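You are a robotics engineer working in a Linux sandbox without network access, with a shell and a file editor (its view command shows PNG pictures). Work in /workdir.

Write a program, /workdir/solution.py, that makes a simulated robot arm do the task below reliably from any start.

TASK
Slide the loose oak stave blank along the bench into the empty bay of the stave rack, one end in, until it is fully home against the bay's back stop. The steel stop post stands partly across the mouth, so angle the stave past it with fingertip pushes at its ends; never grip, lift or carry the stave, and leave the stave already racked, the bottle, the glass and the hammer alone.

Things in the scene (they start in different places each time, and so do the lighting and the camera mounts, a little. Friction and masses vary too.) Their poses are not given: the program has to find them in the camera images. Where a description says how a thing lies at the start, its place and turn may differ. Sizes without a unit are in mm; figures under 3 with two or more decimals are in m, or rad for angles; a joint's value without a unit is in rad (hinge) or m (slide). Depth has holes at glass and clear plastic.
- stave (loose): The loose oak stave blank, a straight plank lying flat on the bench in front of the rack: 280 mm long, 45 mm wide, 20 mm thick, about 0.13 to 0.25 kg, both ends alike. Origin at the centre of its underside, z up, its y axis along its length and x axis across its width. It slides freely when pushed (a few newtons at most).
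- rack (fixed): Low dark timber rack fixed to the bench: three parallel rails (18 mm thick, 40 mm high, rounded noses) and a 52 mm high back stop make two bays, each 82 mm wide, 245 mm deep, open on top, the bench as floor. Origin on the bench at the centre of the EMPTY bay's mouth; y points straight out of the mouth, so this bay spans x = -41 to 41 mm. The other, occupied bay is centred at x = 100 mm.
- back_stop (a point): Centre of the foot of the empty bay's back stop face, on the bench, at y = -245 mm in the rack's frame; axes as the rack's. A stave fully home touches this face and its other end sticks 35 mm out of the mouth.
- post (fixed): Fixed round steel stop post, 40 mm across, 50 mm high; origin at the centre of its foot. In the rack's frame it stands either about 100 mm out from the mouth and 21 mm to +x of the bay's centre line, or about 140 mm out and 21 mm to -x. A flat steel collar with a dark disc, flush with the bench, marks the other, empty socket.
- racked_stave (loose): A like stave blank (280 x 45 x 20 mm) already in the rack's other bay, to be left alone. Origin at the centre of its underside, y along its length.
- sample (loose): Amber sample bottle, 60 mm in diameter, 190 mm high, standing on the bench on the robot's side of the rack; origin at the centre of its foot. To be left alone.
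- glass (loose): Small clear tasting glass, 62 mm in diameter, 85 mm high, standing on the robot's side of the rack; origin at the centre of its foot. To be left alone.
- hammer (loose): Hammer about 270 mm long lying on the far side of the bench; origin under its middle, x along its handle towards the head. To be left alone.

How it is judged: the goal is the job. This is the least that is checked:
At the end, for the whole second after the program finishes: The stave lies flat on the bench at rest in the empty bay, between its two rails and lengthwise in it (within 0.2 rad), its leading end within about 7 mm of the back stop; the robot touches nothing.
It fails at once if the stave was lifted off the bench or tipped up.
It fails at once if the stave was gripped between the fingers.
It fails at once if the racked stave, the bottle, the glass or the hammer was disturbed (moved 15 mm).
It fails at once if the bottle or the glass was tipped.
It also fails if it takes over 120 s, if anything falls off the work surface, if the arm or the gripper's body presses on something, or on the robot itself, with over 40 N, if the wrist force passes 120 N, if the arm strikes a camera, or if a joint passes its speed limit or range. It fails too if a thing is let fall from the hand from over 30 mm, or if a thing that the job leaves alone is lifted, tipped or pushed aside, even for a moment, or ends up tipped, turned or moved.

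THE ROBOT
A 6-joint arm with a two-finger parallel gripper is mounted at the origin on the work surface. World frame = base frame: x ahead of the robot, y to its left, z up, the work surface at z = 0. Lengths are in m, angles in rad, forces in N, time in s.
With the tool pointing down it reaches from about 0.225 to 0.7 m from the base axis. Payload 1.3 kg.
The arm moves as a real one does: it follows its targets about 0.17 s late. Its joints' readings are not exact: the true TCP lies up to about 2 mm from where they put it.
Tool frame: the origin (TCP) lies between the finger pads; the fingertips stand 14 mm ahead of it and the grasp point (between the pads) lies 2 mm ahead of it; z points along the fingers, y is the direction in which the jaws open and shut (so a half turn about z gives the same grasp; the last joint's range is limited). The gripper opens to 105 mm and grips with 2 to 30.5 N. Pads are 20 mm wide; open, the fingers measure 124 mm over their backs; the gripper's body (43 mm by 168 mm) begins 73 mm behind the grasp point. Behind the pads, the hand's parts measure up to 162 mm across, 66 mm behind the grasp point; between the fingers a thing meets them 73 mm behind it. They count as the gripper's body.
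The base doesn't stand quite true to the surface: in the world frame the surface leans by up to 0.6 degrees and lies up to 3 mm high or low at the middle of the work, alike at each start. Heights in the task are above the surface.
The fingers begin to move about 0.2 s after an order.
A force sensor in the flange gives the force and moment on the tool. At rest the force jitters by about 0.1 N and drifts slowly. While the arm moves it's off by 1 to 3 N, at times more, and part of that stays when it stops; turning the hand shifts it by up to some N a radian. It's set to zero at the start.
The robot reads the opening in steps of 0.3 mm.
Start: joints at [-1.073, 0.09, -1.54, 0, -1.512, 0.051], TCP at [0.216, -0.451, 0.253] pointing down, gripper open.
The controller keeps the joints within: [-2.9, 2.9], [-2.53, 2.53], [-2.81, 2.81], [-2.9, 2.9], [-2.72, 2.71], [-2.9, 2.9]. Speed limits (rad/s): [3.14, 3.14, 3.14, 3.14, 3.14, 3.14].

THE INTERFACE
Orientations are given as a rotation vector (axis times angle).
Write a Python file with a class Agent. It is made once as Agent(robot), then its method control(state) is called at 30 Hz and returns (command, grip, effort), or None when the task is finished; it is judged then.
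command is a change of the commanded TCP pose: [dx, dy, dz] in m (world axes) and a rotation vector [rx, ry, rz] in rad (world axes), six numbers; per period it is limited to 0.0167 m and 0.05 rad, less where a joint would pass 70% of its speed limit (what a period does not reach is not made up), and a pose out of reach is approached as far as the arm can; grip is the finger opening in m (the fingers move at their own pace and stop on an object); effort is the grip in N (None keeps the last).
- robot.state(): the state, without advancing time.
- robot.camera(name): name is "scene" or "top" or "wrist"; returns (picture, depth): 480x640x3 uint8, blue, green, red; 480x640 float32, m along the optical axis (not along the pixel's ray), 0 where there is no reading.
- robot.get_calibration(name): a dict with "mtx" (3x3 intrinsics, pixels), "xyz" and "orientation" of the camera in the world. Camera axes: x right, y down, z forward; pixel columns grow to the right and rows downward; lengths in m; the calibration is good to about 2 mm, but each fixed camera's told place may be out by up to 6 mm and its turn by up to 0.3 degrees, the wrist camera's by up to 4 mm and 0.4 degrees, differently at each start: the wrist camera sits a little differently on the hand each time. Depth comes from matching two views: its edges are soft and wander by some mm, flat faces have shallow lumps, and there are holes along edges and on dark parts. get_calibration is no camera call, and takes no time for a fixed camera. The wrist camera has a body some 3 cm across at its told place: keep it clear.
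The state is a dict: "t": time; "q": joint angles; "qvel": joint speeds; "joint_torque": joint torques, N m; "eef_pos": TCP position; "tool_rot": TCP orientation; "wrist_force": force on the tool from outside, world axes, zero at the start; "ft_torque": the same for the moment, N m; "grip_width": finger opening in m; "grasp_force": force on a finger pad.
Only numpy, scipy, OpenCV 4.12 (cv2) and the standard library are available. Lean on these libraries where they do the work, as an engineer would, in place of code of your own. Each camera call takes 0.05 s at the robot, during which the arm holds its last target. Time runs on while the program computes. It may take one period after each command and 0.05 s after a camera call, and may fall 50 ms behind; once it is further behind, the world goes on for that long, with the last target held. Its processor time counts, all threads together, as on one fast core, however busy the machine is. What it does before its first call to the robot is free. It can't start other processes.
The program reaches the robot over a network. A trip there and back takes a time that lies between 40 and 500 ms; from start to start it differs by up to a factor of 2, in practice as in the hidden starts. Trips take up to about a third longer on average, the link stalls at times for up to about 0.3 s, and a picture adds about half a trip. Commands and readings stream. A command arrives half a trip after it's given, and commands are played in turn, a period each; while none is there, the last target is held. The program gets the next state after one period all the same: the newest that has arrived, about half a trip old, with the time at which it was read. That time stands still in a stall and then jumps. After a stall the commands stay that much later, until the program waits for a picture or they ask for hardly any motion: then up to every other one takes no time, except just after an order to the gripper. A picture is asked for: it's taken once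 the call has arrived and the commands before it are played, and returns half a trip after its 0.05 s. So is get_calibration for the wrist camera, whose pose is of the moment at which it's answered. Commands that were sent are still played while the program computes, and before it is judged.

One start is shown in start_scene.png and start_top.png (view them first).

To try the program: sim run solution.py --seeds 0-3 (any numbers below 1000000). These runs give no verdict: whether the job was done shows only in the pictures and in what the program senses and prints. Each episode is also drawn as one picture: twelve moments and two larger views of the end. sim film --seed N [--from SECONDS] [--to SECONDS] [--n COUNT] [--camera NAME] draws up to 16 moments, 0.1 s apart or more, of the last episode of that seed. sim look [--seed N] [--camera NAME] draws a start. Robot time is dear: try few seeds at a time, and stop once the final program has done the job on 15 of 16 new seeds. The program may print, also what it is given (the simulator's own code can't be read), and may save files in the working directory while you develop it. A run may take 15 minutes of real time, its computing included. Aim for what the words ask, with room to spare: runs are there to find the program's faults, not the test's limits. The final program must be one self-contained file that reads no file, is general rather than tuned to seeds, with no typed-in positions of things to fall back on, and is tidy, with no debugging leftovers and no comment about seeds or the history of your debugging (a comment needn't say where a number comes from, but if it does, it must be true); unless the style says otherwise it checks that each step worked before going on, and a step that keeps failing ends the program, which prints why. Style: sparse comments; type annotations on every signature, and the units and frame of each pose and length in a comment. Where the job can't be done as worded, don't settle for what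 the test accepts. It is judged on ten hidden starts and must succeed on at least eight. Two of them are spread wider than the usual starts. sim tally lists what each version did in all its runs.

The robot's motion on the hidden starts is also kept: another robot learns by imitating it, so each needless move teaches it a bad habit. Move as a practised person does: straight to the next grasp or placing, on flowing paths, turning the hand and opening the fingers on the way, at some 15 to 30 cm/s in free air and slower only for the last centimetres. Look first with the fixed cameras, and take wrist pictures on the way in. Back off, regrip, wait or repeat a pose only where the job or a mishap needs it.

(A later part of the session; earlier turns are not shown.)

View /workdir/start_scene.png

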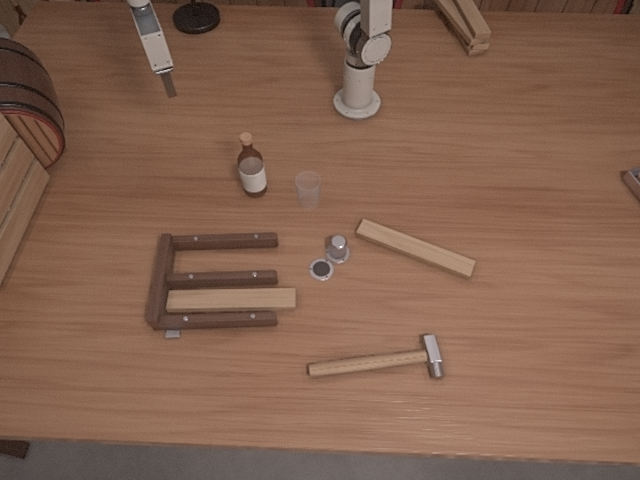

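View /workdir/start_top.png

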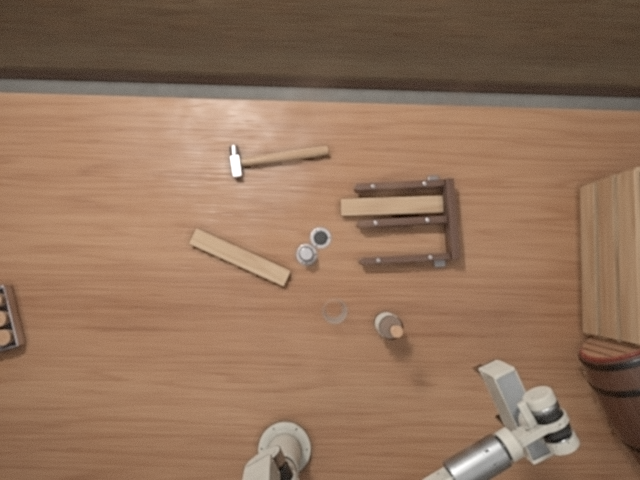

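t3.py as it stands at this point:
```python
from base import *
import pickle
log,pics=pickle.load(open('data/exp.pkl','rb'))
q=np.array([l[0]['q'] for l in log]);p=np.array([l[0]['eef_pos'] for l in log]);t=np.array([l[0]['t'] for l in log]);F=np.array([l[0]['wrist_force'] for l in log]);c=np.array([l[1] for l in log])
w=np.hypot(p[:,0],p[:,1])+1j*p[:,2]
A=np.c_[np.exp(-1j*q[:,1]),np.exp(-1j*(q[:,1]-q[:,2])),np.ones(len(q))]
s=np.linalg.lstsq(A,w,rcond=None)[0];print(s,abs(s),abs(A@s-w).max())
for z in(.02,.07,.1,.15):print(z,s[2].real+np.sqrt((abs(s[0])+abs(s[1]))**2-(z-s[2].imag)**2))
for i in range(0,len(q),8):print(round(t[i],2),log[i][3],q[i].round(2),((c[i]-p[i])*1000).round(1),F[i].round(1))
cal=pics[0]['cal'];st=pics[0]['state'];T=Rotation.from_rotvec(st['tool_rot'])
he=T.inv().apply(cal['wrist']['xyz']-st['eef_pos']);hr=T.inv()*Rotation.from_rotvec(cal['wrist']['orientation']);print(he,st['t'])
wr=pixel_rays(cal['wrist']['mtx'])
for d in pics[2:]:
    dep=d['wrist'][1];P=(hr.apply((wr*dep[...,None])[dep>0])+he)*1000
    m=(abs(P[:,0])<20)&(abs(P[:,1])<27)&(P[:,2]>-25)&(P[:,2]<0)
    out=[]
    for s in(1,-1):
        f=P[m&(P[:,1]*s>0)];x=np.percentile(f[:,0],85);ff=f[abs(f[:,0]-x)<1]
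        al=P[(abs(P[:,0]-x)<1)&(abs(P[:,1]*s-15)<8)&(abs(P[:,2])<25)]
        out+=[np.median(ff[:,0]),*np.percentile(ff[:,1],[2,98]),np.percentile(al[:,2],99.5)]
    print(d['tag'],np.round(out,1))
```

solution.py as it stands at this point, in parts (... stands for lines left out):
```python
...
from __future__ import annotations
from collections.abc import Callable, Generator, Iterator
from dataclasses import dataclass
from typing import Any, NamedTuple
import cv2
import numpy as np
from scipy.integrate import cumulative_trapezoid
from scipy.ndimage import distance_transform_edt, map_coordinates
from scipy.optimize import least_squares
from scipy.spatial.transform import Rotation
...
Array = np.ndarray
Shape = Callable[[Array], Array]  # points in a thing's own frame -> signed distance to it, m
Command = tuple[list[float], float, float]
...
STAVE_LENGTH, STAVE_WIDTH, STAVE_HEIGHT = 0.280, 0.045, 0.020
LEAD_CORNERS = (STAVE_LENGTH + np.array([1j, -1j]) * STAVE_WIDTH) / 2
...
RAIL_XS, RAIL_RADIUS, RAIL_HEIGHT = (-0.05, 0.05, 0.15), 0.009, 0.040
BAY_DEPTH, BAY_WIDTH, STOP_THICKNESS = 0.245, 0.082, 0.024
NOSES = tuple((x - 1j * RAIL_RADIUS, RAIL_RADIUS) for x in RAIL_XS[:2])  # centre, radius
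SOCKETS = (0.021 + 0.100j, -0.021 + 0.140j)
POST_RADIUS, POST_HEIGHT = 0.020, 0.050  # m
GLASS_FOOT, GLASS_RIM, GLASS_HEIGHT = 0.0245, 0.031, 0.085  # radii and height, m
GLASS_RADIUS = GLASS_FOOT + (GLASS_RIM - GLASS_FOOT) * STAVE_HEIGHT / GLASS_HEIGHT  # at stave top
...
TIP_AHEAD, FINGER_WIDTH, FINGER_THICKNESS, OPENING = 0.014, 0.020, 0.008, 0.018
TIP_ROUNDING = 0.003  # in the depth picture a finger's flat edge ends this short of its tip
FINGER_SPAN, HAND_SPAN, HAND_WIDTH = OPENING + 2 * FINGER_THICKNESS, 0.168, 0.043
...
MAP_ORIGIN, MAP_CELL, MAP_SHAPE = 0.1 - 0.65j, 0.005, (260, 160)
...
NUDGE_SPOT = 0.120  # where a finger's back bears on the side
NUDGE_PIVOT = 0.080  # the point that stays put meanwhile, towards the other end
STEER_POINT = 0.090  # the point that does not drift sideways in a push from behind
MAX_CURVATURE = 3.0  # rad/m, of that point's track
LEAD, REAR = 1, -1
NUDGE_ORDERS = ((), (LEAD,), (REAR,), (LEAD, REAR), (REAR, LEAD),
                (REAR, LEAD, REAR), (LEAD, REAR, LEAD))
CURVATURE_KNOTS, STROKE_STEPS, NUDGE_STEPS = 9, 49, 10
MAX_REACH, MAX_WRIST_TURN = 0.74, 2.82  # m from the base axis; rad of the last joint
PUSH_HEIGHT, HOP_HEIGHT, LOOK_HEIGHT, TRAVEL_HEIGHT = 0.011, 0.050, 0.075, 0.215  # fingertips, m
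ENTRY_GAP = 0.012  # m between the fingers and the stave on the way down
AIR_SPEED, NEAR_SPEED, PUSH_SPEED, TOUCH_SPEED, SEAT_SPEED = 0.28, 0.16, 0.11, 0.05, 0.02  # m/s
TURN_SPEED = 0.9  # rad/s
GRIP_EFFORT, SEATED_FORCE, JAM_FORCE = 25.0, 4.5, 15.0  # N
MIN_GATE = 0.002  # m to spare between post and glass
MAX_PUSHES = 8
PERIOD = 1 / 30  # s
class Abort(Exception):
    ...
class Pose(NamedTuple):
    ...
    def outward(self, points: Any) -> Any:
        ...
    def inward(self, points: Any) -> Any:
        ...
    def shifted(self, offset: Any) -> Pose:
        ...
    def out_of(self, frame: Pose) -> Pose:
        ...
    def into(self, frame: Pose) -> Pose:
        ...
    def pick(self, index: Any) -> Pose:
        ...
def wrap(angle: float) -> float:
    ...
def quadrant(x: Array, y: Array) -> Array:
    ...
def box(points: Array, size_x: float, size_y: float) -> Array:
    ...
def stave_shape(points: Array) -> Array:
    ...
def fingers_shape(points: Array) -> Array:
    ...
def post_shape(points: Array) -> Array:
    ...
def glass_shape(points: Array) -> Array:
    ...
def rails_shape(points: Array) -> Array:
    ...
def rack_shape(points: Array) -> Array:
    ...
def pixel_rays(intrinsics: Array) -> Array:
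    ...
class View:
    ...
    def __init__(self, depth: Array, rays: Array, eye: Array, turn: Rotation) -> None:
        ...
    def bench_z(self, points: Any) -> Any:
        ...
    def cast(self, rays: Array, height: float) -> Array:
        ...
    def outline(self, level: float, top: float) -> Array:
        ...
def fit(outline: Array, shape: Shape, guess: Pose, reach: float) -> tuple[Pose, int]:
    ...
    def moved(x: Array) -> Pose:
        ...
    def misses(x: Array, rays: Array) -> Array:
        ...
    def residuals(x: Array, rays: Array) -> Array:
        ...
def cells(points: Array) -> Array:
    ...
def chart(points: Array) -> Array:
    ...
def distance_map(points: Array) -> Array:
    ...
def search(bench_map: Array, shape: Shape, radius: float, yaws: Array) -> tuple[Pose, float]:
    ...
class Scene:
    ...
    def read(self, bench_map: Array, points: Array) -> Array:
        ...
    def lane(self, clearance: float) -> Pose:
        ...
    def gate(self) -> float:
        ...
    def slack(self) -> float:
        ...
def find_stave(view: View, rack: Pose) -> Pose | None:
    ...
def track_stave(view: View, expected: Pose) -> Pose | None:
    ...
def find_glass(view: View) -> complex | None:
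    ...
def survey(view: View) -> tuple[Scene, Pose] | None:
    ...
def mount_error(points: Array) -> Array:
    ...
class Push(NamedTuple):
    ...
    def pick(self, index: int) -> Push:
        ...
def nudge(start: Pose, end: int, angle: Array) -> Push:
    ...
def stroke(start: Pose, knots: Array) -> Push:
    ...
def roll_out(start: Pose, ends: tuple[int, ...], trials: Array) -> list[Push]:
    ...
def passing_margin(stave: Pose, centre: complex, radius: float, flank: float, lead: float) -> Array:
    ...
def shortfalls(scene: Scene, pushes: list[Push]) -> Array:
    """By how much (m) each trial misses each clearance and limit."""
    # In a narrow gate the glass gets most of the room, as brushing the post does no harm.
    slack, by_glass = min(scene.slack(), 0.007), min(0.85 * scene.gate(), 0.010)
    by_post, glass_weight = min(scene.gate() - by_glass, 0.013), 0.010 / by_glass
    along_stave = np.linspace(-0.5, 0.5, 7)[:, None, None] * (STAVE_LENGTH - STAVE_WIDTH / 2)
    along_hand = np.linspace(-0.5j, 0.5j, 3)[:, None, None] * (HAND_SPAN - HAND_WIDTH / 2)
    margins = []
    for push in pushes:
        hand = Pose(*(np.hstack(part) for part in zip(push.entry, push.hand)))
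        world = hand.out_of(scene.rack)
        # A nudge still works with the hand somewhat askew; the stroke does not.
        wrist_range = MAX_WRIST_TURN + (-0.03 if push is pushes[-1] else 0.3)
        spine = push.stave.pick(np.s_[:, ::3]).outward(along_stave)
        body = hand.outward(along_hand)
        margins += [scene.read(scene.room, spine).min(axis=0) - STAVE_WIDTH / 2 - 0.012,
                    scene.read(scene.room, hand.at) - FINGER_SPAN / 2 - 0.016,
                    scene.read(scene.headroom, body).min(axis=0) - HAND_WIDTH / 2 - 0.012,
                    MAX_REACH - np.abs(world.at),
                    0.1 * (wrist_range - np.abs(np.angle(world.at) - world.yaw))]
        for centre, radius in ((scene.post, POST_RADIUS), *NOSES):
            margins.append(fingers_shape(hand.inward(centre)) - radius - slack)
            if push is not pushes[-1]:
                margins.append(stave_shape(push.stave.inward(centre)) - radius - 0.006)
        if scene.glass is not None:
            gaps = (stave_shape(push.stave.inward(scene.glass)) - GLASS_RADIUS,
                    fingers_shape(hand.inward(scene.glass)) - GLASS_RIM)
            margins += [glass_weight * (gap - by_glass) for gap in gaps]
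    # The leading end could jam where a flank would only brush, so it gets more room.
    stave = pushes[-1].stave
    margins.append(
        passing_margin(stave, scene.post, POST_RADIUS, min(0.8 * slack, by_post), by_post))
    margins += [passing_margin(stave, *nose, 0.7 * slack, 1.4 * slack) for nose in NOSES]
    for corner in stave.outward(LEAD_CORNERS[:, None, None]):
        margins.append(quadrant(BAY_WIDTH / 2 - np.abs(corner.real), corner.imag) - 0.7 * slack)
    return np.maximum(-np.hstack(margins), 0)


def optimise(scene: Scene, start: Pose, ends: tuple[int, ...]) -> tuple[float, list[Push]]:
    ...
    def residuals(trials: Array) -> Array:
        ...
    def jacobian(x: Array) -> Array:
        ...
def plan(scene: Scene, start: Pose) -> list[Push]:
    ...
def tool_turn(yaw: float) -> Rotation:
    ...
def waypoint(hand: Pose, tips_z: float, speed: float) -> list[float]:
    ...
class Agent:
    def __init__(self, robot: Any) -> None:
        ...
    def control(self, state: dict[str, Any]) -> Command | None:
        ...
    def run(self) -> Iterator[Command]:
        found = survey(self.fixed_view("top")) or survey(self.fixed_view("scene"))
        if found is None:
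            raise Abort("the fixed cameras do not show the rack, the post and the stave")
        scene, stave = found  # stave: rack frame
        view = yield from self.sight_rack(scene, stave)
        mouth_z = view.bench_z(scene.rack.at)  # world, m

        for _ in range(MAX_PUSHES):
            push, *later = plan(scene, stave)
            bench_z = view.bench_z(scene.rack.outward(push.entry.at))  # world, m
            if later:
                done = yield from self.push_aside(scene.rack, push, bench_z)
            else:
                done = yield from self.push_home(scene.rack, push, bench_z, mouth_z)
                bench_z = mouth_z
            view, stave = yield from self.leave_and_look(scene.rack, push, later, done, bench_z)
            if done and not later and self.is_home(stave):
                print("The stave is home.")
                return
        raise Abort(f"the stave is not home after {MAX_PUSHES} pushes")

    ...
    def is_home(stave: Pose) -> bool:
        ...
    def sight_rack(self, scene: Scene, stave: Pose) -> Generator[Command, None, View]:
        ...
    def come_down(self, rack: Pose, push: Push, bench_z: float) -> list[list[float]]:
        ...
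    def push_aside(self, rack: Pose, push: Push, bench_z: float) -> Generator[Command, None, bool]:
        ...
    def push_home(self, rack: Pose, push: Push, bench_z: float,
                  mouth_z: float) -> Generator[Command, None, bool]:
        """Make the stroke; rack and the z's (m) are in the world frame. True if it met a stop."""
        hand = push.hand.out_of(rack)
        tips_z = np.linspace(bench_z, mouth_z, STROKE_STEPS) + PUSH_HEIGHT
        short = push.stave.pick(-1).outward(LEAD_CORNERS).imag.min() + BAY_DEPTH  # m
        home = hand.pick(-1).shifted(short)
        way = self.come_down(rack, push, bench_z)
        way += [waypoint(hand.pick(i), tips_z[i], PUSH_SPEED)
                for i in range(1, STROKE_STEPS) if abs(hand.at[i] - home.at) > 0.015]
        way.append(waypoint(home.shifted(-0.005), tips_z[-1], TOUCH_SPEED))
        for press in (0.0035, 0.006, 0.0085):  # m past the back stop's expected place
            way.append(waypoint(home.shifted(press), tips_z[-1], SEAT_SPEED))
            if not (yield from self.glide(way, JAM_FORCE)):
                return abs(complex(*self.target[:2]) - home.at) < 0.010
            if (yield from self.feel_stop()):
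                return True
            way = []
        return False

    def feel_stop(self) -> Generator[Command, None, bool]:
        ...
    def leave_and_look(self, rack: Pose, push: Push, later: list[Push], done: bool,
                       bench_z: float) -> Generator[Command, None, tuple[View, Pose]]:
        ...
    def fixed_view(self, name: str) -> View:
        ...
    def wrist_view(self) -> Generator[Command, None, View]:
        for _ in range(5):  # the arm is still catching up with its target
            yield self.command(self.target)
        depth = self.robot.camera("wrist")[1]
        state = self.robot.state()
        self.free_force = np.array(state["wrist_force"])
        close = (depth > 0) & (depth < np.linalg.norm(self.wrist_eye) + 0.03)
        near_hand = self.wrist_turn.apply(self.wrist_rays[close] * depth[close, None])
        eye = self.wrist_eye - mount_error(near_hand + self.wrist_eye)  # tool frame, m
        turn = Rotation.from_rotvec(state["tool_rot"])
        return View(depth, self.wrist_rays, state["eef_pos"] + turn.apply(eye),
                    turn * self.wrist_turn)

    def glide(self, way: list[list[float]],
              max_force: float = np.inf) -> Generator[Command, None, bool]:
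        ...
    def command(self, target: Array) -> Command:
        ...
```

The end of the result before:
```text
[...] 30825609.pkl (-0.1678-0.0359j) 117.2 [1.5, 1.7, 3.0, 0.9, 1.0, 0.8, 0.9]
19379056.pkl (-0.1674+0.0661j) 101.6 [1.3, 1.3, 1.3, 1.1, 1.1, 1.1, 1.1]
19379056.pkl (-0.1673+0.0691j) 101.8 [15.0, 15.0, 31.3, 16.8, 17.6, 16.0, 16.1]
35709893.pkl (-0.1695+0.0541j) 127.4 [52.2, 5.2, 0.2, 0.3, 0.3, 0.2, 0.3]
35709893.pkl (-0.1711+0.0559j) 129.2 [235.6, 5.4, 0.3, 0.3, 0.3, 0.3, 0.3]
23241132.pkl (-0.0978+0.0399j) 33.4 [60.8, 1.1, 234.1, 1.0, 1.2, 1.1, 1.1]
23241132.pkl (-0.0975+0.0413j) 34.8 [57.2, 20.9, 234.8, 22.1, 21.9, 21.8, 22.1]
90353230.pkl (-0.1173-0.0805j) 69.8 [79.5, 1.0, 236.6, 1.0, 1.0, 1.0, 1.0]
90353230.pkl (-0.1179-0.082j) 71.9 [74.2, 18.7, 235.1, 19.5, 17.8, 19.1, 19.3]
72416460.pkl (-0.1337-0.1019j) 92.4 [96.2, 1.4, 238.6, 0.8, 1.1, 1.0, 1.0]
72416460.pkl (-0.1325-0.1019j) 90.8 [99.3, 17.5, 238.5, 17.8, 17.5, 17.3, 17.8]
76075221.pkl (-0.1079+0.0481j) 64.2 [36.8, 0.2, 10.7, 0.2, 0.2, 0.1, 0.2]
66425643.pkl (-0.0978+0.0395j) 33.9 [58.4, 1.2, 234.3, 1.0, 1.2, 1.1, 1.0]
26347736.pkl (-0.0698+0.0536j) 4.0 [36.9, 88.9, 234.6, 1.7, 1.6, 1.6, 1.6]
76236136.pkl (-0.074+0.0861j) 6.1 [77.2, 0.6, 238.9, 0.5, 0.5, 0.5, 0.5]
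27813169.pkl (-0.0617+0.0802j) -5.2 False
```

```bash
cd /workdir; sed -i 's/found = survey(self.fixed_view("top")) or survey(self.fixed_view("scene"))/found = survey(self.fixed_view("top")) or survey(self.fixed_view("top"))  # two tries/; s/the fixed cameras do not show the rack/the top camera does not show the rack/' solution.py
mkdir -p old; mv data/r_* old/; cat solution.py dbg_tail.py > dbg.py; sim run dbg.py --seeds 33,41,45,56
cat > ev.py <<'E'
from solution import *
import pickle,glob
ims=[]
for f in sorted(glob.glob('data/r_*')):
    log,pics,info=pickle.load(open(f,'rb'));rack=Pose(*info['rack'])
    cal={p[1]:p[2] for p in pics if p[0]=='cal'};get=lambda n:[p for p in pics if p[0]==n]
    fv=lambda n,i:View(get(n)[i][1][1],pixel_rays(cal[n]['mtx']),cal[n]['xyz'],Rotation.from_rotvec(cal[n]['orientation']))
    sc,st0=survey(fv('top',0))
    c=cal['wrist'];st=log[0][0];T=Rotation.from_rotvec(st['tool_rot']);he=T.inv().apply(c['xyz']-st['eef_pos']);hr=T.inv()*Rotation.from_rotvec(c['orientation']);wr=pixel_rays(c['mtx'])
    def wv(i):
        w=get('wrist')[i];dep=w[1][1];e=he-mount_error(hr.apply((wr*dep[...,None])[dep>0])+he);st=w[2];T=Rotation.from_rotvec(st['tool_rot']);return View(dep,wr,st['eef_pos']+T.apply(e),T*hr)
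    def gl(v,g):
        e=cv2.morphologyEx(cv2.morphologyEx(v.holes.astype('u1'),cv2.MORPH_OPEN,np.ones((3,3))),cv2.MORPH_GRADIENT,cv2.getStructuringElement(1,(3,3)))>0
        p,n=fit(np.array([v.cast(v.rays[e],h) for h in np.linspace(0,.085,9)]),glass_shape,Pose(g,0),.006);return p.at,n
    v0,v1=wv(0),wv(-1);r1=fit(v1.outline(.028,.04),rack_shape,rack,.01)[0];r1=Pose(r1.at,rack.yaw)
    a,n=gl(v0,rack.outward(sc.glass));b,m=gl(v1,rack.outward(sc.glass))
    s0=fv('scene',0);g0=find_glass(s0) or rack.outward(sc.glass);a2,n2=gl(s0,g0);b2,m2=gl(fv('scene',-1),g0)
    t=rack.outward(st0.outward(-.14))
    F=np.array([l[0]['wrist_force'] for l in log]);y=np.array([rack.inward(complex(*l[0]['eef_pos'][:2])).imag for l in log])
    print(f[-12:],'glass moved: wrist',np.round((r1.inward(b)-rack.inward(a))*1000,1),n,m,'scene',np.round((b2-a2)*1000,1),n2,m2,'rack reseen',np.round(rack.inward(r1.at)*1000,1),'tail z err',round((v0.bench_z(t)-wv(min(1,len(get('wrist'))-1)).bench_z(t))*1000,1),'Fmax before seat',np.linalg.norm(F[y>.056],axis=1).max().round(1))
    A,B=get('top')[0][1][0],get('top')[-1][1][0];g=lambda x:cv2.cvtColor(x,6)
    o=np.dstack([g(B),g(B),g(A)]);ims.append(cv2.putText(cv2.resize(o[120:380,200:520],None,fx=2.4,fy=2.4,interpolation=cv2.INTER_CUBIC),f[-12:],(5,20),0,.7,(0,255,255),2))
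while len(ims)%2:ims.append(ims[0]*0)
cv2.imwrite('m.png',np.vstack([np.hstack(ims[i:i+2]) for i in range(0,len(ims),2)]))
E
python3 ev.py
```

View /workdir/m.png

```text
seed 33: ran (19.45 s, 0.57 s of it while the program computed)
  peaks (forces smoothed over 0.04 s; joint_speed as a share of its limit): {'wrist_N': 8.29, 'joint_speed': 0.34}
  printed:
    glass (-130.9-9.5j) gate 74.9
    rack (0.516-0.087j) -0.06 shift (-0.3-0.3j) post (21.3+99.5j) (21+97.8j) z -0.9
    plan from (-26.1,320.2,-28.0) T ['(-72.5,329.1,6.3)', '(6.4,-105.1,3.2)'] post gap 4.2 glass gap 68.5
    t 9.1667 done True seen (-71.7,326.7,7.2) z -4.9 used -3.9
    plan from (-71.7,326.7,7.2) - ['(6.4,-105.1,3.2)'] post gap 4.2 glass gap 68.5
    t 16.525 done True seen (7.9,-104.3,2.9) z -2.4 used -0.9
     in hand (7+2.4j) -0.006 gap -0.3
    The stave is home.
    mount [[3.9, 1.0, 1.7], [3.9, 1.1, 1.4], [3.9, 1.1, 0.7]] q6max 2.63 25899978.pkl
seed 41: ran (22.62 s, 0.72 s of it while the program computed)
  peaks (forces smoothed over 0.04 s; joint_speed as a share of its limit): {'wrist_N': 5.84, 'joint_speed': 0.28}
  printed:
    glass (-68.1+55j) gate 5.9
    rack (0.432-0.108j) 0.085 shift (4.8-1.2j) post (21.2+100.4j) (23.4+98.7j) z -2.8
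    plan from (24.8,330.1,4.6) TL ['(-1.2,323.5,24.0)', '(-32.4,316.6,1.0)', '(6.9,-105.1,3.0)'] post gap -0.2 glass gap 4.4
    t 8.1833 done True seen (-0.7,318.9,24.0) z -5.2 used -3.1
    plan from (-0.7,318.9,24.0) L ['(-32.1,311.9,0.9)', '(6.8,-105.1,3.1)'] post gap -0.2 glass gap 4.4
    t 13.25 done True seen (-29.7,312.8,0.1) z -6.7 used -5.1
    plan from (-29.7,312.8,0.1) - ['(7.2,-105.1,2.8)'] post gap -0.2 glass gap 4.4
    t 20.3417 done True seen (-3.2,-107.4,-0.7) z -2.0 used -2.8
     in hand (9.6-2.1j) -0.061 gap -2.6
    The stave is home.
    mount [[2.3, 1.0, -1.9], [2.3, 0.8, -2.1], [2.3, 0.9, -2.9], [2.4, 0.7, -2.2]] q6max 2.32 90372424.pkl
seed 45: ran (18.62 s, 0.53 s of it while the program computed)
  peaks (forces smoothed over 0.04 s; joint_speed as a share of its limit): {'wrist_N': 9.76, 'joint_speed': 0.23}
  printed:
    glass (-215.1-19.7j) gate 163.3
    rack (0.519-0.03j) 0.07 shift (-6.5+4.5j) post (-21.9+139.8j) (-20.9+138.6j) z -3.3
    plan from (19.1,344.1,27.1) L ['(0.4,337.3,12.8)', '(-10.0,-105.0,-1.3)'] post gap 5.4 glass gap 158.4
    t 8.6917 done True seen (0.8,337.8,12.7) z -7.3 used -5.6
    plan from (0.8,337.8,12.7) - ['(-9.8,-105.0,-1.4)'] post gap 5.4 glass gap 158.8
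    t 16.1583 done True seen (-11.9,-104.7,-2.0) z -3.1 used -3.3
     in hand (6.7-0.7j) -0.01 gap -0.4
    The stave is home.
    mount [[-2.0, 0.8, 1.8], [-2.0, 0.8, 1.5], [-2.0, 0.8, 1.9]] q6max 2.18 64165630.pkl
seed 56: ran (19.14 s, 0.62 s of it while the program computed)
  peaks (forces smoothed over 0.04 s; joint_speed as a share of its limit): {'wrist_N': 8.84, 'joint_speed': 0.26}
  printed:
    glass (-73.4+86.4j) gate 5.2
    rack (0.425-0.149j) 0.052 shift (-2.7+5.9j) post (22.1+96.8j) (21.9+96.8j) z -0.2
    plan from (7.4,350.0,20.0) LT ['(-27.3,345.5,-5.3)', '(-38.5,345.7,2.8)', '(1.6,-105.3,5.0)'] post gap 0.4 glass gap 4.3
    t 8.4333 done True seen (-27.1,346.1,-5.4) z -5.9 used -2.6
    plan from (-27.1,346.1,-5.4) - ['(2.5,-105.3,4.8)'] post gap 0.2 glass gap 4.1
    t 16.375 done True seen (-7.3,-106.2,1.5) z -1.5 used -0.2
     in hand (8.5-1.8j) -0.058 gap -1.7
    The stave is home.
    mount [[3.0, 2.0, 1.6], [3.0, 1.9, 1.4], [3.0, 2.3, 0.9]] q6max 2.41 45975200.pkl
seed 33 drawn, picture: /workdir/pics/film_16_33.png
seed 41 drawn, picture: /workdir/pics/film_16_41.png
seed 45 drawn, picture: /workdir/pics/film_16_45.png
seed 56 drawn, picture: /workdir/pics/film_16_56.png
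4 run
64165630.pkl glass moved: wrist (2.2+2j) 214 0 scene (0.1+0j) 192 192 rack reseen (-1.1-0.3j) tail z err 1.0 Fmax before seat 2.0
45975200.pkl glass moved: wrist (-0.8-4.6j) 486 386 scene (-1.1+2.8j) 190 89 rack reseen (-2.3-1.5j) tail z err 1.4 Fmax before seat 2.8
90372424.pkl glass moved: wrist (-0.1-0.3j) 510 978 scene (0.6-3.7j) 196 79 rack reseen (-1.4-2.9j) tail z err 2.9 Fmax before seat 2.4
25899978.pkl glass moved: wrist (-1.2-0.4j) 388 528 scene (0.1+1j) 193 154 rack reseen (-1.6-0.4j) tail z err -0.2 Fmax before seat 2.3
```

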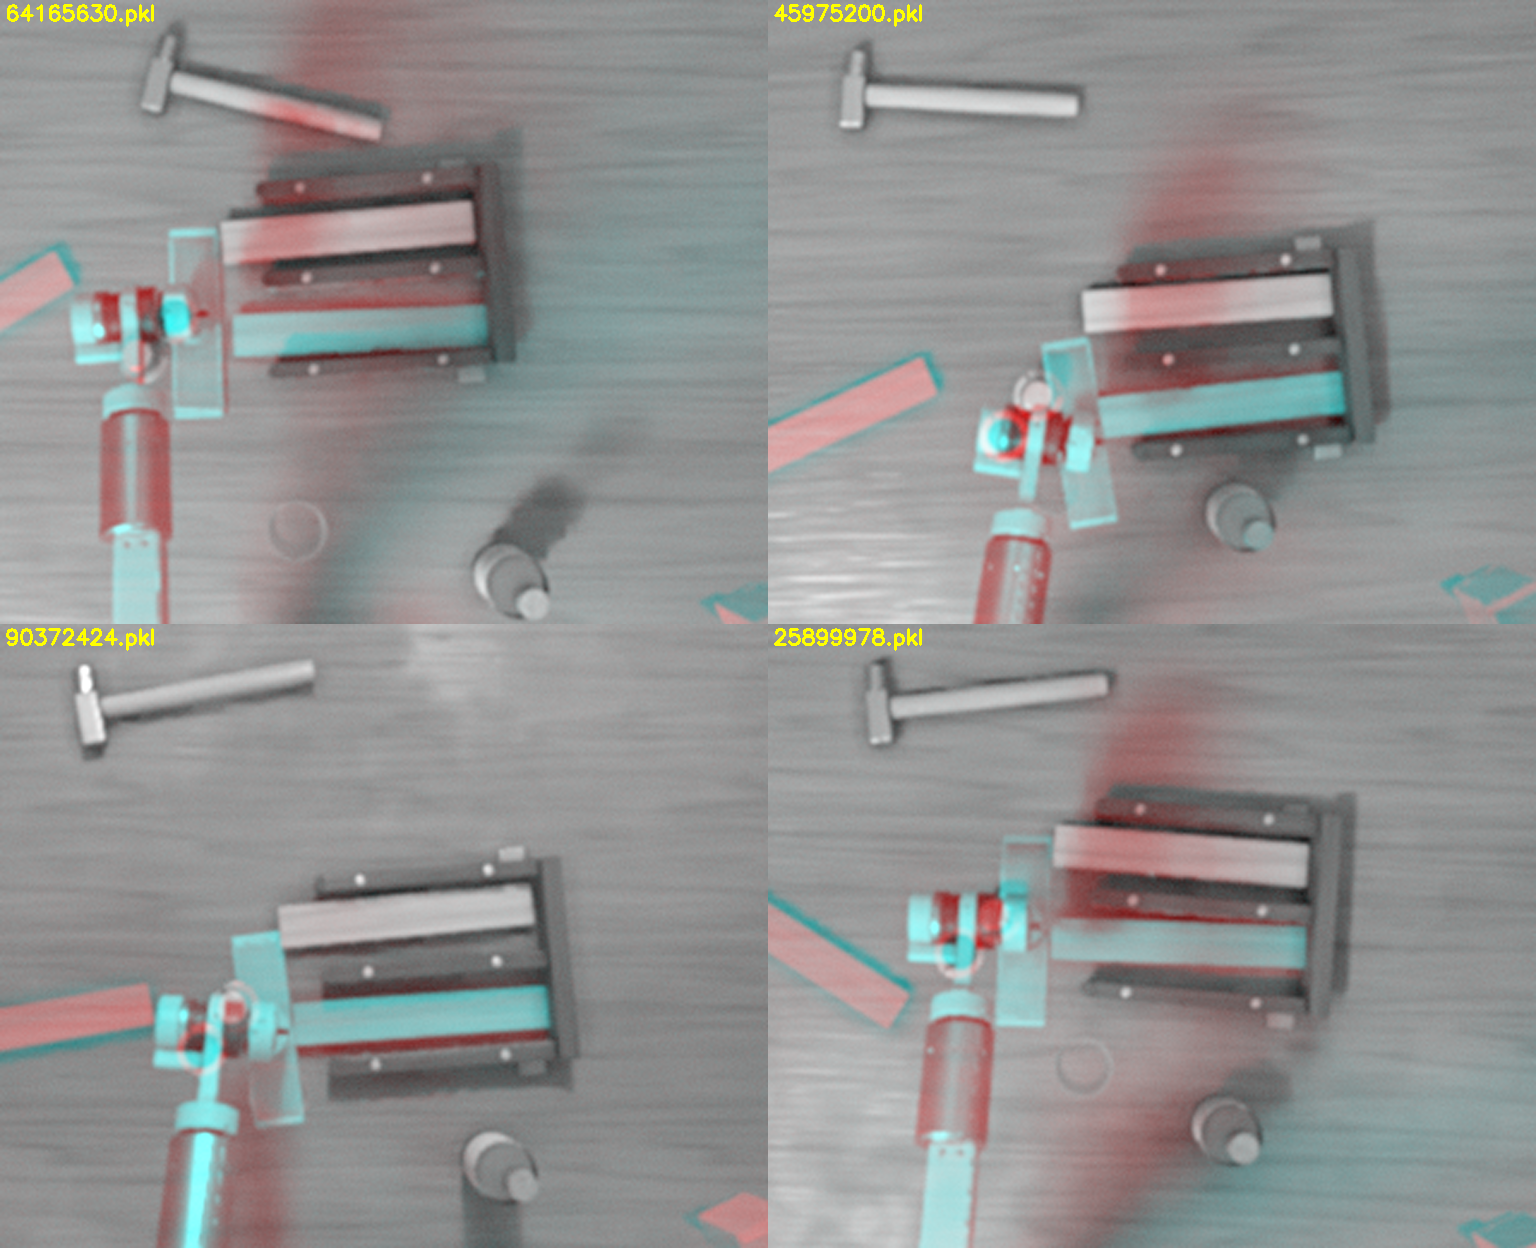

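```bash
cd /workdir; python3 - <<'E'
s=open('ev.py').read()
s=s.replace("ims=[]\n","ims=[];ws=[]\n",1).replace("    A,B=get(","""    im=get('wrist')[-1][1][0].copy();im[v1.holes]//=2
    o=np.array([v1.cast(v1.rays.reshape(-1,3),h) for h in np.linspace(0,.085,12)]);m=(glass_shape(o-r1.outward(rack.inward(a))).min(0)<0).reshape(480,640)
    cv2.drawContours(im,cv2.findContours(m.astype('u1'),0,1)[0],-1,(0,255,0));ws.append(cv2.putText(im,f[-12:],(5,20),0,.7,(0,255,255),2))
    A,B=get(""")
s+="""while len(ws)%2:ws.append(ws[0]*0)
cv2.imwrite('m2.png',np.vstack([np.hstack(ws[i:i+2]) for i in range(0,len(ws),2)]))
"""
open('ev.py','w').write(s)
import pickle,glob,numpy as np
log,pics=pickle.load(open('data/exp.pkl','rb'))
t=np.array([l[0]['t'] for l in log]);p=np.array([l[0]['eef_pos'] for l in log])
for i in np.where((t>4.4)&(t<5.65))[0]:print(t[i],((p[i]-pics[2]['state']['eef_pos'])*1000).round(1),log[i][3])
E
python3 ev.py >/dev/null
```

View /workdir/m2.png

```text
4.425 [-27.  -35.   15.5] hold
4.4583 [-22.5 -28.9  13.2] hold
4.4917 [-18.4 -23.1  10.9] hold
4.525 [-14.7 -17.9   8.9] hold
4.5583 [-11.5 -13.4   7. ] hold
4.5917 [-8.9 -9.6  5.5] hold
4.625 [-6.8 -6.6  4.2] hold
4.6583 [-5.1 -4.4  3.2] after look
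5.375 [ 0.  0. -0.] after look
5.4083 [ 0.  0. -0.] after look
5.45 [ 0.  0. -0.] after look
5.4833 [ 0.   0.1 -0. ] after look
5.5167 [ 0.   0.1 -0. ] after look
5.55 [ 0.   0.1 -0. ] after look
5.5833 [ 0.   0.1 -0. ] after look
5.6167 [ 0.   0.1 -0. ] after look
```

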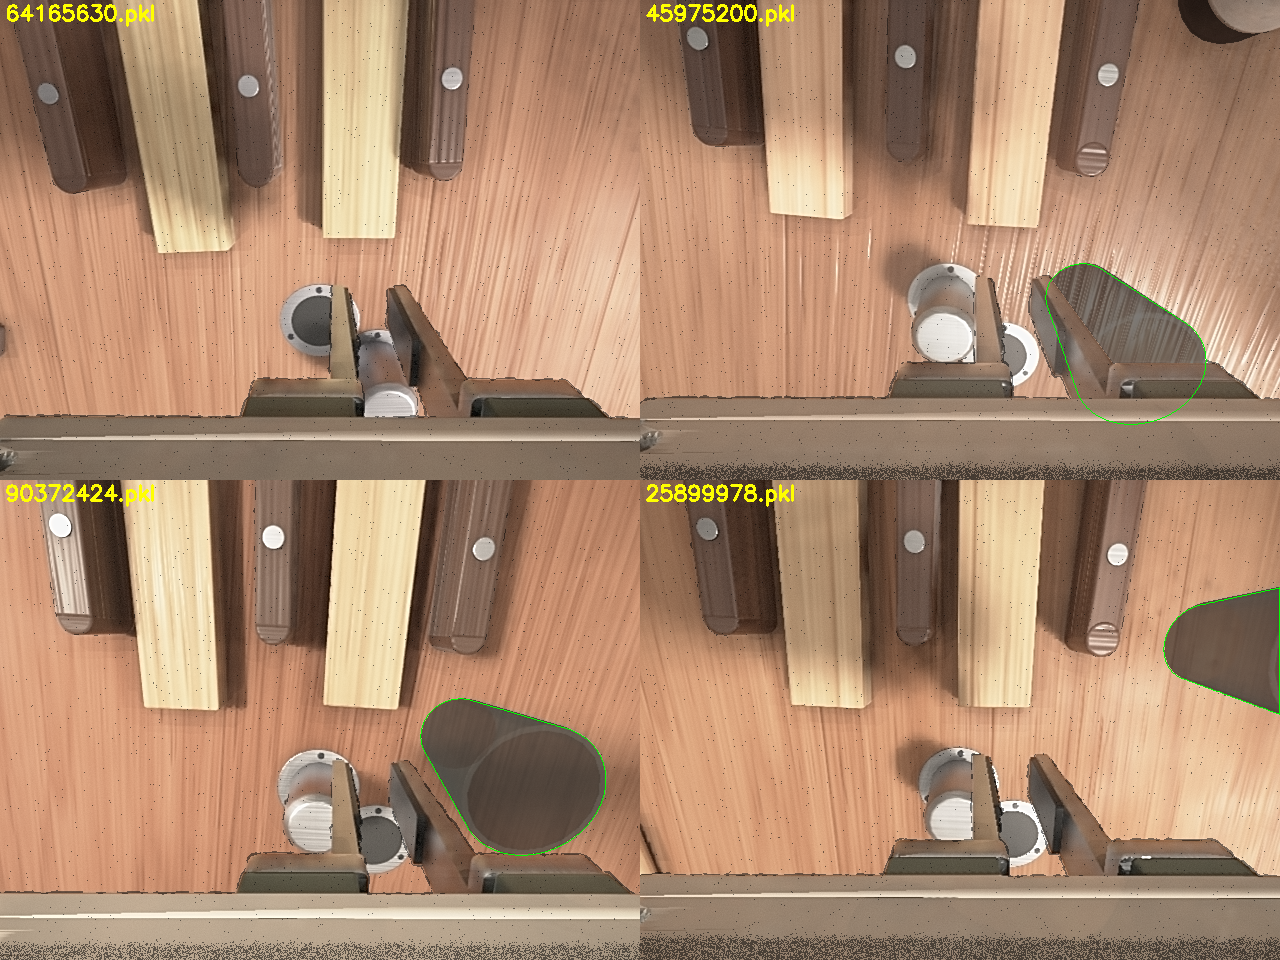

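```bash
cd /workdir; sed -i 's/for _ in range(5):  # the arm/for _ in range(10):  # the arm/; s/min(0.85 \* scene.gate(), 0.010)/min(0.7 * scene.gate(), 0.010)/; s/(0.0035, 0.006, 0.0085)/(0.003, 0.0055, 0.008)/' solution.py; awk 'length>100' solution.py; sed -n 1,60p solution.py; sed -n '/^class Push/,$p' solution.py
```

```text
"""Slide the loose stave past the post into the rack's empty bay with fingertip pushes.

The stave's ends are nudged sideways as far as needed; then both fingertips, slightly
apart, bear on its rear end face and steer it home in one stroke.
"""
from __future__ import annotations

from collections.abc import Callable, Generator, Iterator
from dataclasses import dataclass
from typing import Any, NamedTuple

import cv2
import numpy as np
from scipy.integrate import cumulative_trapezoid
from scipy.ndimage import distance_transform_edt, map_coordinates
from scipy.optimize import least_squares
from scipy.spatial.transform import Rotation

# Lengths are in m, angles in rad, forces in N and times in s throughout.
# A point in the bench plane is a complex number x + iy; heights are above the bench.
Array = np.ndarray
Shape = Callable[[Array], Array]  # points in a thing's own frame -> signed distance to it, m
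Command = tuple[list[float], float, float]

# Stave frame: origin at its centre, x along it towards the leading end (m).
STAVE_LENGTH, STAVE_WIDTH, STAVE_HEIGHT = 0.280, 0.045, 0.020
LEAD_CORNERS = (STAVE_LENGTH + np.array([1j, -1j]) * STAVE_WIDTH) / 2
# Rack frame: origin in the empty bay's mouth, y out of the mouth (m).
RAIL_XS, RAIL_RADIUS, RAIL_HEIGHT = (-0.05, 0.05, 0.15), 0.009, 0.040
BAY_DEPTH, BAY_WIDTH, STOP_THICKNESS = 0.245, 0.082, 0.024
NOSES = tuple((x - 1j * RAIL_RADIUS, RAIL_RADIUS) for x in RAIL_XS[:2])  # centre, radius
SOCKETS = (0.021 + 0.100j, -0.021 + 0.140j)
POST_RADIUS, POST_HEIGHT = 0.020, 0.050  # m
GLASS_FOOT, GLASS_RIM, GLASS_HEIGHT = 0.0245, 0.031, 0.085  # radii and height, m
GLASS_RADIUS = GLASS_FOOT + (GLASS_RIM - GLASS_FOOT) * STAVE_HEIGHT / GLASS_HEIGHT  # at stave top
# Tool frame (m).
TIP_AHEAD, FINGER_WIDTH, FINGER_THICKNESS, OPENING = 0.014, 0.020, 0.008, 0.018
TIP_ROUNDING = 0.003  # in the depth picture a finger's flat edge ends this short of its tip
FINGER_SPAN, HAND_SPAN, HAND_WIDTH = OPENING + 2 * FINGER_THICKNESS, 0.168, 0.043
# Bench map: world position of its first cell and cell size (m); rows (y) and columns (x).
MAP_ORIGIN, MAP_CELL, MAP_SHAPE = 0.1 - 0.65j, 0.005, (260, 160)

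# Sliding model, as distances from the stave's centre along it (m).
NUDGE_SPOT = 0.120  # where a finger's back bears on the side
NUDGE_PIVOT = 0.080  # the point that stays put meanwhile, towards the other end
STEER_POINT = 0.090  # the point that does not drift sideways in a push from behind
MAX_CURVATURE = 3.0  # rad/m, of that point's track
LEAD, REAR = 1, -1
NUDGE_ORDERS = ((), (LEAD,), (REAR,), (LEAD, REAR), (REAR, LEAD),
                (REAR, LEAD, REAR), (LEAD, REAR, LEAD))
CURVATURE_KNOTS, STROKE_STEPS, NUDGE_STEPS = 9, 49, 10

MAX_REACH, MAX_WRIST_TURN = 0.74, 2.82  # m from the base axis; rad of the last joint
PUSH_HEIGHT, HOP_HEIGHT, LOOK_HEIGHT, TRAVEL_HEIGHT = 0.011, 0.050, 0.075, 0.215  # fingertips, m
ENTRY_GAP = 0.012  # m between the fingers and the stave on the way down
AIR_SPEED, NEAR_SPEED, PUSH_SPEED, TOUCH_SPEED, SEAT_SPEED = 0.28, 0.16, 0.11, 0.05, 0.02  # m/s
TURN_SPEED = 0.9  # rad/s
GRIP_EFFORT, SEATED_FORCE, JAM_FORCE = 25.0, 4.5, 15.0  # N
MIN_GATE = 0.002  # m to spare between post and glass
MAX_PUSHES = 8
class Push(NamedTuple):
    """One push, in the rack frame; the last array axis runs along it."""
    stave: Pose
    hand: Pose
    entry: Pose  # where the hand comes down
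    away: Any  # unit vector from the stave to the fingers, stave frame

    def pick(self, index: int) -> Push:
        return Push(self.stave.pick(index), self.hand.pick(index), self.entry.pick((index, 0)),
                    self.away[index, 0])


def nudge(start: Pose, end: int, angle: Array) -> Push:
    """Side pushes at one end that turn the stave by each angle; start is in the rack frame."""
    yaw = start.yaw + angle * np.linspace(0, 1, NUDGE_STEPS)
    stave = Pose(start.outward(-end * NUDGE_PIVOT), yaw).shifted(end * NUDGE_PIVOT)
    away = np.where(end * angle > 0, -1j, 1j)
    hand = stave.shifted(end * NUDGE_SPOT + away * (STAVE_WIDTH + FINGER_SPAN) / 2)
    return Push(stave, hand, hand.pick(np.s_[:, :1]).shifted(away * ENTRY_GAP), away)


def stroke(start: Pose, knots: Array) -> Push:
    """Pushes from behind to the back stop, one per row of curvatures (rad/m); rack frame."""
    first = start.outward(STEER_POINT)
    step = (first.imag + BAY_DEPTH - STAVE_LENGTH / 2 + STEER_POINT) / (STROKE_STEPS - 1)
    places = np.linspace(0, CURVATURE_KNOTS - 1, STROKE_STEPS)
    curvature = knots @ np.maximum(1 - np.abs(places - np.arange(CURVATURE_KNOTS)[:, None]), 0)
    yaw = start.yaw + step * cumulative_trapezoid(curvature, initial=0)
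    slope = np.tan(np.clip(yaw + np.pi / 2, -1.3, 1.3))
    track = first + step * cumulative_trapezoid(slope - 1j, initial=0)
    stave = Pose(track, yaw).shifted(-STEER_POINT)
    hand = stave.shifted(-(STAVE_LENGTH + FINGER_WIDTH) / 2)
    return Push(stave, hand, hand.pick(np.s_[:, :1]).shifted(-ENTRY_GAP), -np.ones((len(knots), 1)))


def roll_out(start: Pose, ends: tuple[int, ...], trials: Array) -> list[Push]:
    """The pushes from a rack-frame start; a trial is its nudge angles, then its curvatures."""
    pushes = []
    for i, end in enumerate(ends):
        pushes.append(nudge(start, end, trials[:, i:i + 1]))
        start = pushes[-1].stave.pick(np.s_[:, -1:])
    return pushes + [stroke(start, trials[:, len(ends):])]


def passing_margin(stave: Pose, centre: complex, radius: float, flank: float, lead: float) -> Array:
    """Room beyond the wanted clearances (m) as the stave passes a disc's inner side; rack frame."""
    disc = stave.inward(centre)
    gap = quadrant(np.abs(disc.real) - STAVE_LENGTH / 2,
                   np.sign(centre.real) * disc.imag - STAVE_WIDTH / 2) - radius
    return gap - np.interp(disc.real, [0.06, STAVE_LENGTH / 2], [flank, lead])


def shortfalls(scene: Scene, pushes: list[Push]) -> Array:
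    """By how much (m) each trial misses each clearance and limit."""
    # In a narrow gate the glass gets most of the room, as brushing the post does no harm.
    slack, by_glass = min(scene.slack(), 0.007), min(0.7 * scene.gate(), 0.010)
    by_post, glass_weight = min(scene.gate() - by_glass, 0.013), 0.010 / by_glass
    along_stave = np.linspace(-0.5, 0.5, 7)[:, None, None] * (STAVE_LENGTH - STAVE_WIDTH / 2)
    along_hand = np.linspace(-0.5j, 0.5j, 3)[:, None, None] * (HAND_SPAN - HAND_WIDTH / 2)
    margins = []
    for push in pushes:
        hand = Pose(*(np.hstack(part) for part in zip(push.entry, push.hand)))
        world = hand.out_of(scene.rack)
        # A nudge still works with the hand somewhat askew; the stroke does not.
        wrist_range = MAX_WRIST_TURN + (-0.03 if push is pushes[-1] else 0.3)
        spine = push.stave.pick(np.s_[:, ::3]).outward(along_stave)
        body = hand.outward(along_hand)
        margins += [scene.read(scene.room, spine).min(axis=0) - STAVE_WIDTH / 2 - 0.012,
                    scene.read(scene.room, hand.at) - FINGER_SPAN / 2 - 0.016,
                    scene.read(scene.headroom, body).min(axis=0) - HAND_WIDTH / 2 - 0.012,
                    MAX_REACH - np.abs(world.at),
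                    0.1 * (wrist_range - np.abs(np.angle(world.at) - world.yaw))]
        for centre, radius in ((scene.post, POST_RADIUS), *NOSES):
            margins.append(fingers_shape(hand.inward(centre)) - radius - slack)
            if push is not pushes[-1]:
                margins.append(stave_shape(push.stave.inward(centre)) - radius - 0.006)
        if scene.glass is not None:
            gaps = (stave_shape(push.stave.inward(scene.glass)) - GLASS_RADIUS,
                    fingers_shape(hand.inward(scene.glass)) - GLASS_RIM)
            margins += [glass_weight * (gap - by_glass) for gap in gaps]
    # The leading end could jam where a flank would only brush, so it gets more room.
    stave = pushes[-1].stave
    margins.append(
        passing_margin(stave, scene.post, POST_RADIUS, min(0.8 * slack, by_post), by_post))
    margins += [passing_margin(stave, *nose, 0.7 * slack, 1.4 * slack) for nose in NOSES]
    for corner in stave.outward(LEAD_CORNERS[:, None, None]):
        margins.append(quadrant(BAY_WIDTH / 2 - np.abs(corner.real), corner.imag) - 0.7 * slack)
    return np.maximum(-np.hstack(margins), 0)


def optimise(scene: Scene, start: Pose, ends: tuple[int, ...]) -> tuple[float, list[Push]]:
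    """The worst shortfall (m) and the pushes for one order of nudges from a rack-frame start."""
    count = len(ends)

    def residuals(trials: Array) -> Array:
        pushes = roll_out(start, ends, trials)
        askew = pushes[-1].stave.yaw[:, -1:] + np.pi / 2
        return np.hstack([1000 * shortfalls(scene, pushes), 20 * askew, 5 * trials[:, :count],
                          0.6 * trials[:, count:], 0.6 * np.diff(trials[:, count:])])

    def jacobian(x: Array) -> Array:
        values = residuals(np.vstack([x, x + 1e-5 * np.eye(len(x))]))
        return (values[1:] - values[0]).T / 1e-5

    # First guess: each nudge brings its end into the lane.
    lane = scene.lane(0.014)
    guess, pose = np.zeros(count + CURVATURE_KNOTS), start
    for i, end in enumerate(ends):
        lever = NUDGE_PIVOT + (STAVE_LENGTH / 2 if i == count - 1 else NUDGE_PIVOT)
        pivot = pose.shifted(-end * NUDGE_PIVOT).into(lane)
        guess[i] = np.arcsin(np.clip(-end * pivot.at.imag / lever, -0.6, 0.6)) - pivot.yaw
        pose = nudge(pose, end, guess[None, i:i + 1]).stave.pick((0, -1))
    steering = MAX_CURVATURE * (0.75 if ends else 1)  # some is kept back for a nudge's error
    limit = np.r_[np.full(count, np.pi), np.full(CURVATURE_KNOTS, steering)]
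    x = least_squares(lambda x: residuals(x[None])[0], guess, jacobian, bounds=(-limit, limit),
                      x_scale=np.r_[np.full(count, 0.05), np.ones(CURVATURE_KNOTS)],
                      ftol=3e-3, max_nfev=30).x
    pushes = roll_out(start, ends, x[None])
    return shortfalls(scene, pushes).max(), [push.pick(0) for push in pushes]


def plan(scene: Scene, start: Pose) -> list[Push]:
    """The fewest pushes that take the stave home from a rack-frame pose with room to spare."""
    if scene.gate() < MIN_GATE:
        raise Abort(f"post and glass leave a way {1000 * (scene.gate() + STAVE_WIDTH):.0f} mm wide,"
                    " so the stave cannot pass without moving the glass")
    entered = start.outward(STAVE_LENGTH / 2).imag < 0
    options = []
    for ends in NUDGE_ORDERS[:1] if entered else NUDGE_ORDERS:
        shortfall, pushes = optimise(scene, start, ends)
        if shortfall < (0.002 if ends else 0.0028):
            return pushes
        options.append((shortfall, pushes))
    shortfall, pushes = min(options, key=lambda option: option[0] + 0.001 * len(option[1]))
    if shortfall > 0.009:
        raise Abort("there is no clear way into the bay")
    return pushes


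def tool_turn(yaw: float) -> Rotation:
    """World orientation of the tool pointing down with its x axis at a world yaw."""
    return Rotation.from_euler("ZX", [yaw, np.pi])


def waypoint(hand: Pose, tips_z: float, speed: float) -> list[float]:
    """TCP x, y, z (world, m), yaw and the speed of the leg there (m/s), for a world hand pose."""
    bearing = np.angle(hand.at)
    yaw = np.clip(hand.yaw, bearing - MAX_WRIST_TURN, bearing + MAX_WRIST_TURN)
    return [hand.at.real, hand.at.imag, tips_z + TIP_AHEAD, yaw, speed]


class Agent:
    def __init__(self, robot: Any) -> None:
        cv2.setNumThreads(1)
        self.robot = robot
        self.state: dict[str, Any] = {}
        self.script = self.run()

        camera = robot.get_calibration("wrist")
        state = robot.state()
        self.turn = Rotation.from_rotvec(state["tool_rot"])  # commanded, world frame
        ahead = self.turn.apply([1, 0, 0])
        # Commanded TCP x, y, z (world, m) and yaw.
        self.target = np.r_[state["eef_pos"], np.arctan2(ahead[1], ahead[0])]
        # The wrist camera's pose in the tool frame (m).
        self.wrist_eye = self.turn.inv().apply(camera["xyz"] - self.target[:3])
        self.wrist_turn = self.turn.inv() * Rotation.from_rotvec(camera["orientation"])
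        self.wrist_rays = pixel_rays(camera["mtx"])
        self.free_force = np.zeros(3)  # world axes, as last read touching nothing

    def control(self, state: dict[str, Any]) -> Command | None:
        self.state = state
        try:
            return next(self.script, None)
        except Abort as reason:
            print(f"Stopped: {reason}.")
            return None

    def run(self) -> Iterator[Command]:
        found = survey(self.fixed_view("top")) or survey(self.fixed_view("top"))  # two tries
        if found is None:
            raise Abort("the top camera does not show the rack, the post and the stave")
        scene, stave = found  # stave: rack frame
        view = yield from self.sight_rack(scene, stave)
        mouth_z = view.bench_z(scene.rack.at)  # world, m

        for _ in range(MAX_PUSHES):
            push, *later = plan(scene, stave)
            bench_z = view.bench_z(scene.rack.outward(push.entry.at))  # world, m
            if later:
                done = yield from self.push_aside(scene.rack, push, bench_z)
            else:
                done = yield from self.push_home(scene.rack, push, bench_z, mouth_z)
                bench_z = mouth_z
            view, stave = yield from self.leave_and_look(scene.rack, push, later, done, bench_z)
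            if done and not later and self.is_home(stave):
                print("The stave is home.")
                return
        raise Abort(f"the stave is not home after {MAX_PUSHES} pushes")

    @staticmethod
    def is_home(stave: Pose) -> bool:
        """Whether a rack-frame pose lies lengthwise in the bay, against the back stop."""
        corners = stave.outward(LEAD_CORNERS)
        return bool(corners.imag.min() < 0.004 - BAY_DEPTH and abs(stave.at.real) < BAY_WIDTH / 2
                    and abs(stave.yaw + np.pi / 2) < 0.16)

    def sight_rack(self, scene: Scene, stave: Pose) -> Generator[Command, None, View]:
        """On the way to the stave (rack frame), place rack and post with the wrist camera."""
        across = np.clip(stave.outward(STAVE_LENGTH / 2).real, -0.04, 0.04)  # rack frame, m
        spot = Pose(across + 0.13j, (stave.yaw - np.pi / 2) / 2).out_of(scene.rack)
        yield from self.glide([waypoint(spot, TRAVEL_HEIGHT, AIR_SPEED)])
        view = yield from self.wrist_view()
        post, post_support = fit(view.outline(0.028, POST_HEIGHT), post_shape,
                                 scene.rack.shifted(scene.post), 0.025)
        guess = Pose(post.at, scene.rack.yaw).shifted(-scene.post)
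        rack, rack_support = fit(view.outline(0.028, RAIL_HEIGHT), rack_shape, guess, 0.010)
        if post_support < 40:
            raise Abort("the wrist camera does not show the post where the fixed camera did")
        scene.rack = Pose(rack.at, guess.yaw) if rack_support > 80 else guess
        scene.post = scene.rack.inward(post.at)
        return view

    def come_down(self, rack: Pose, push: Push, bench_z: float) -> list[list[float]]:
        """Waypoints to a push's first touch; rack and bench_z (m) are in the world frame."""
        entry = push.entry.out_of(rack)
        return [waypoint(entry, bench_z + POST_HEIGHT + 0.015, AIR_SPEED),
                waypoint(entry, bench_z + PUSH_HEIGHT, NEAR_SPEED),
                waypoint(push.hand.pick(0).out_of(rack), bench_z + PUSH_HEIGHT, TOUCH_SPEED)]

    def push_aside(self, rack: Pose, push: Push, bench_z: float) -> Generator[Command, None, bool]:
        """Make a nudge; rack and bench_z (m) are in the world frame. False if it jammed."""
        way = self.come_down(rack, push, bench_z)
        way += [waypoint(push.hand.pick(i).out_of(rack), bench_z + PUSH_HEIGHT, PUSH_SPEED)
                for i in range(1, NUDGE_STEPS)]
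        return (yield from self.glide(way, JAM_FORCE))

    def push_home(self, rack: Pose, push: Push, bench_z: float,
                  mouth_z: float) -> Generator[Command, None, bool]:
        """Make the stroke; rack and the z's (m) are in the world frame. True if it met a stop."""
        hand = push.hand.out_of(rack)
        tips_z = np.linspace(bench_z, mouth_z, STROKE_STEPS) + PUSH_HEIGHT
        short = push.stave.pick(-1).outward(LEAD_CORNERS).imag.min() + BAY_DEPTH  # m
        home = hand.pick(-1).shifted(short)
        way = self.come_down(rack, push, bench_z)
        way += [waypoint(hand.pick(i), tips_z[i], PUSH_SPEED)
                for i in range(1, STROKE_STEPS) if abs(hand.at[i] - home.at) > 0.015]
        way.append(waypoint(home.shifted(-0.005), tips_z[-1], TOUCH_SPEED))
        for press in (0.003, 0.0055, 0.008):  # m past the back stop's expected place
            way.append(waypoint(home.shifted(press), tips_z[-1], SEAT_SPEED))
            if not (yield from self.glide(way, JAM_FORCE)):
                return abs(complex(*self.target[:2]) - home.at) < 0.010
            if (yield from self.feel_stop()):
                return True
            way = []
        return False

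    def feel_stop(self) -> Generator[Command, None, bool]:
        """Hold until the delayed readings show the stave resisting, or the hand at rest."""
        ahead = self.turn.apply([1, 0, 0])
        resting = 0
        for _ in range(45):
            if (self.free_force - self.state["wrist_force"]) @ ahead > SEATED_FORCE:
                return True
            resting += (self.target[:3] - self.state["eef_pos"]) @ ahead < 0.0008
            if resting > 5:
                break
            yield self.command(self.target)
        return False

    def leave_and_look(self, rack: Pose, push: Push, later: list[Push], done: bool,
                       bench_z: float) -> Generator[Command, None, tuple[View, Pose]]:
        """Rise from a push, head for the next and measure the stave's rack-frame pose."""
        # rack and bench_z (m): world frame
        hand = Pose(complex(*self.target[:2]), self.target[3])
        reached = np.argmin(np.abs(rack.outward(push.hand.at) - hand.at))
        expected = push.stave.pick(reached).out_of(rack)
        clear = hand.shifted(push.away * ENTRY_GAP)
        spot = expected.shifted(-STAVE_LENGTH / 2) if later else clear
        if done and later and expected.inward(rack.outward(later[0].entry.at)).real < 0:
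            spot = later[0].entry.out_of(rack)
        yield from self.glide([
            waypoint(clear, self.target[2] - TIP_AHEAD, TOUCH_SPEED),
            waypoint(clear, bench_z + HOP_HEIGHT, NEAR_SPEED),
            waypoint(spot, bench_z + LOOK_HEIGHT, AIR_SPEED)])
        view = yield from self.wrist_view()
        seen = track_stave(view, expected)
        stave = seen.into(rack) if seen else find_stave(self.fixed_view("scene"), rack)
        if stave is None:
            raise Abort("the cameras lost the stave")
        return view, stave

    def fixed_view(self, name: str) -> View:
        camera = self.robot.get_calibration(name)
        return View(self.robot.camera(name)[1], pixel_rays(camera["mtx"]), camera["xyz"],
                    Rotation.from_rotvec(camera["orientation"]))

    def wrist_view(self) -> Generator[Command, None, View]:
        for _ in range(10):  # the arm is still catching up with its target
            yield self.command(self.target)
        depth = self.robot.camera("wrist")[1]
        state = self.robot.state()
        self.free_force = np.array(state["wrist_force"])
        close = (depth > 0) & (depth < np.linalg.norm(self.wrist_eye) + 0.03)
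        near_hand = self.wrist_turn.apply(self.wrist_rays[close] * depth[close, None])
        eye = self.wrist_eye - mount_error(near_hand + self.wrist_eye)  # tool frame, m
        turn = Rotation.from_rotvec(state["tool_rot"])
        return View(depth, self.wrist_rays, state["eef_pos"] + turn.apply(eye),
                    turn * self.wrist_turn)

    def glide(self, way: list[list[float]],
              max_force: float = np.inf) -> Generator[Command, None, bool]:
        """Flow through waypoints with rounded corners. False if too much force cut it short."""
        points = np.vstack([self.target, np.array(way)[:, :4]])
        legs = np.diff(points, axis=0)
        durations = np.maximum(np.linalg.norm(legs[:, :3], axis=1) / np.array(way)[:, 4],
                               np.abs(legs[:, 3]) / TURN_SPEED)
        arrivals = np.r_[0, np.cumsum(durations)]
        window = np.hanning(13)[1:-1]
        ticks = np.arange(2 - len(window), arrivals[-1] / PERIOD + len(window)) * PERIOD
        path = [np.convolve(np.interp(ticks, arrivals, values), window / window.sum(), "valid")
                for values in points.T]
        for target in np.transpose(path):
            if np.linalg.norm(self.state["wrist_force"] - self.free_force) > max_force:
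                yield from self.glide([[*self.state["eef_pos"], self.target[3], AIR_SPEED]])
                return False
            yield self.command(target)
        return True

    def command(self, target: Array) -> Command:
        """The step to a TCP x, y, z (world, m) and yaw."""
        turn = tool_turn(target[3])
        step = [*(target[:3] - self.target[:3]), *(turn * self.turn.inv()).as_rotvec()]
        self.target, self.turn = target, turn
        return step, OPENING, GRIP_EFFORT
```

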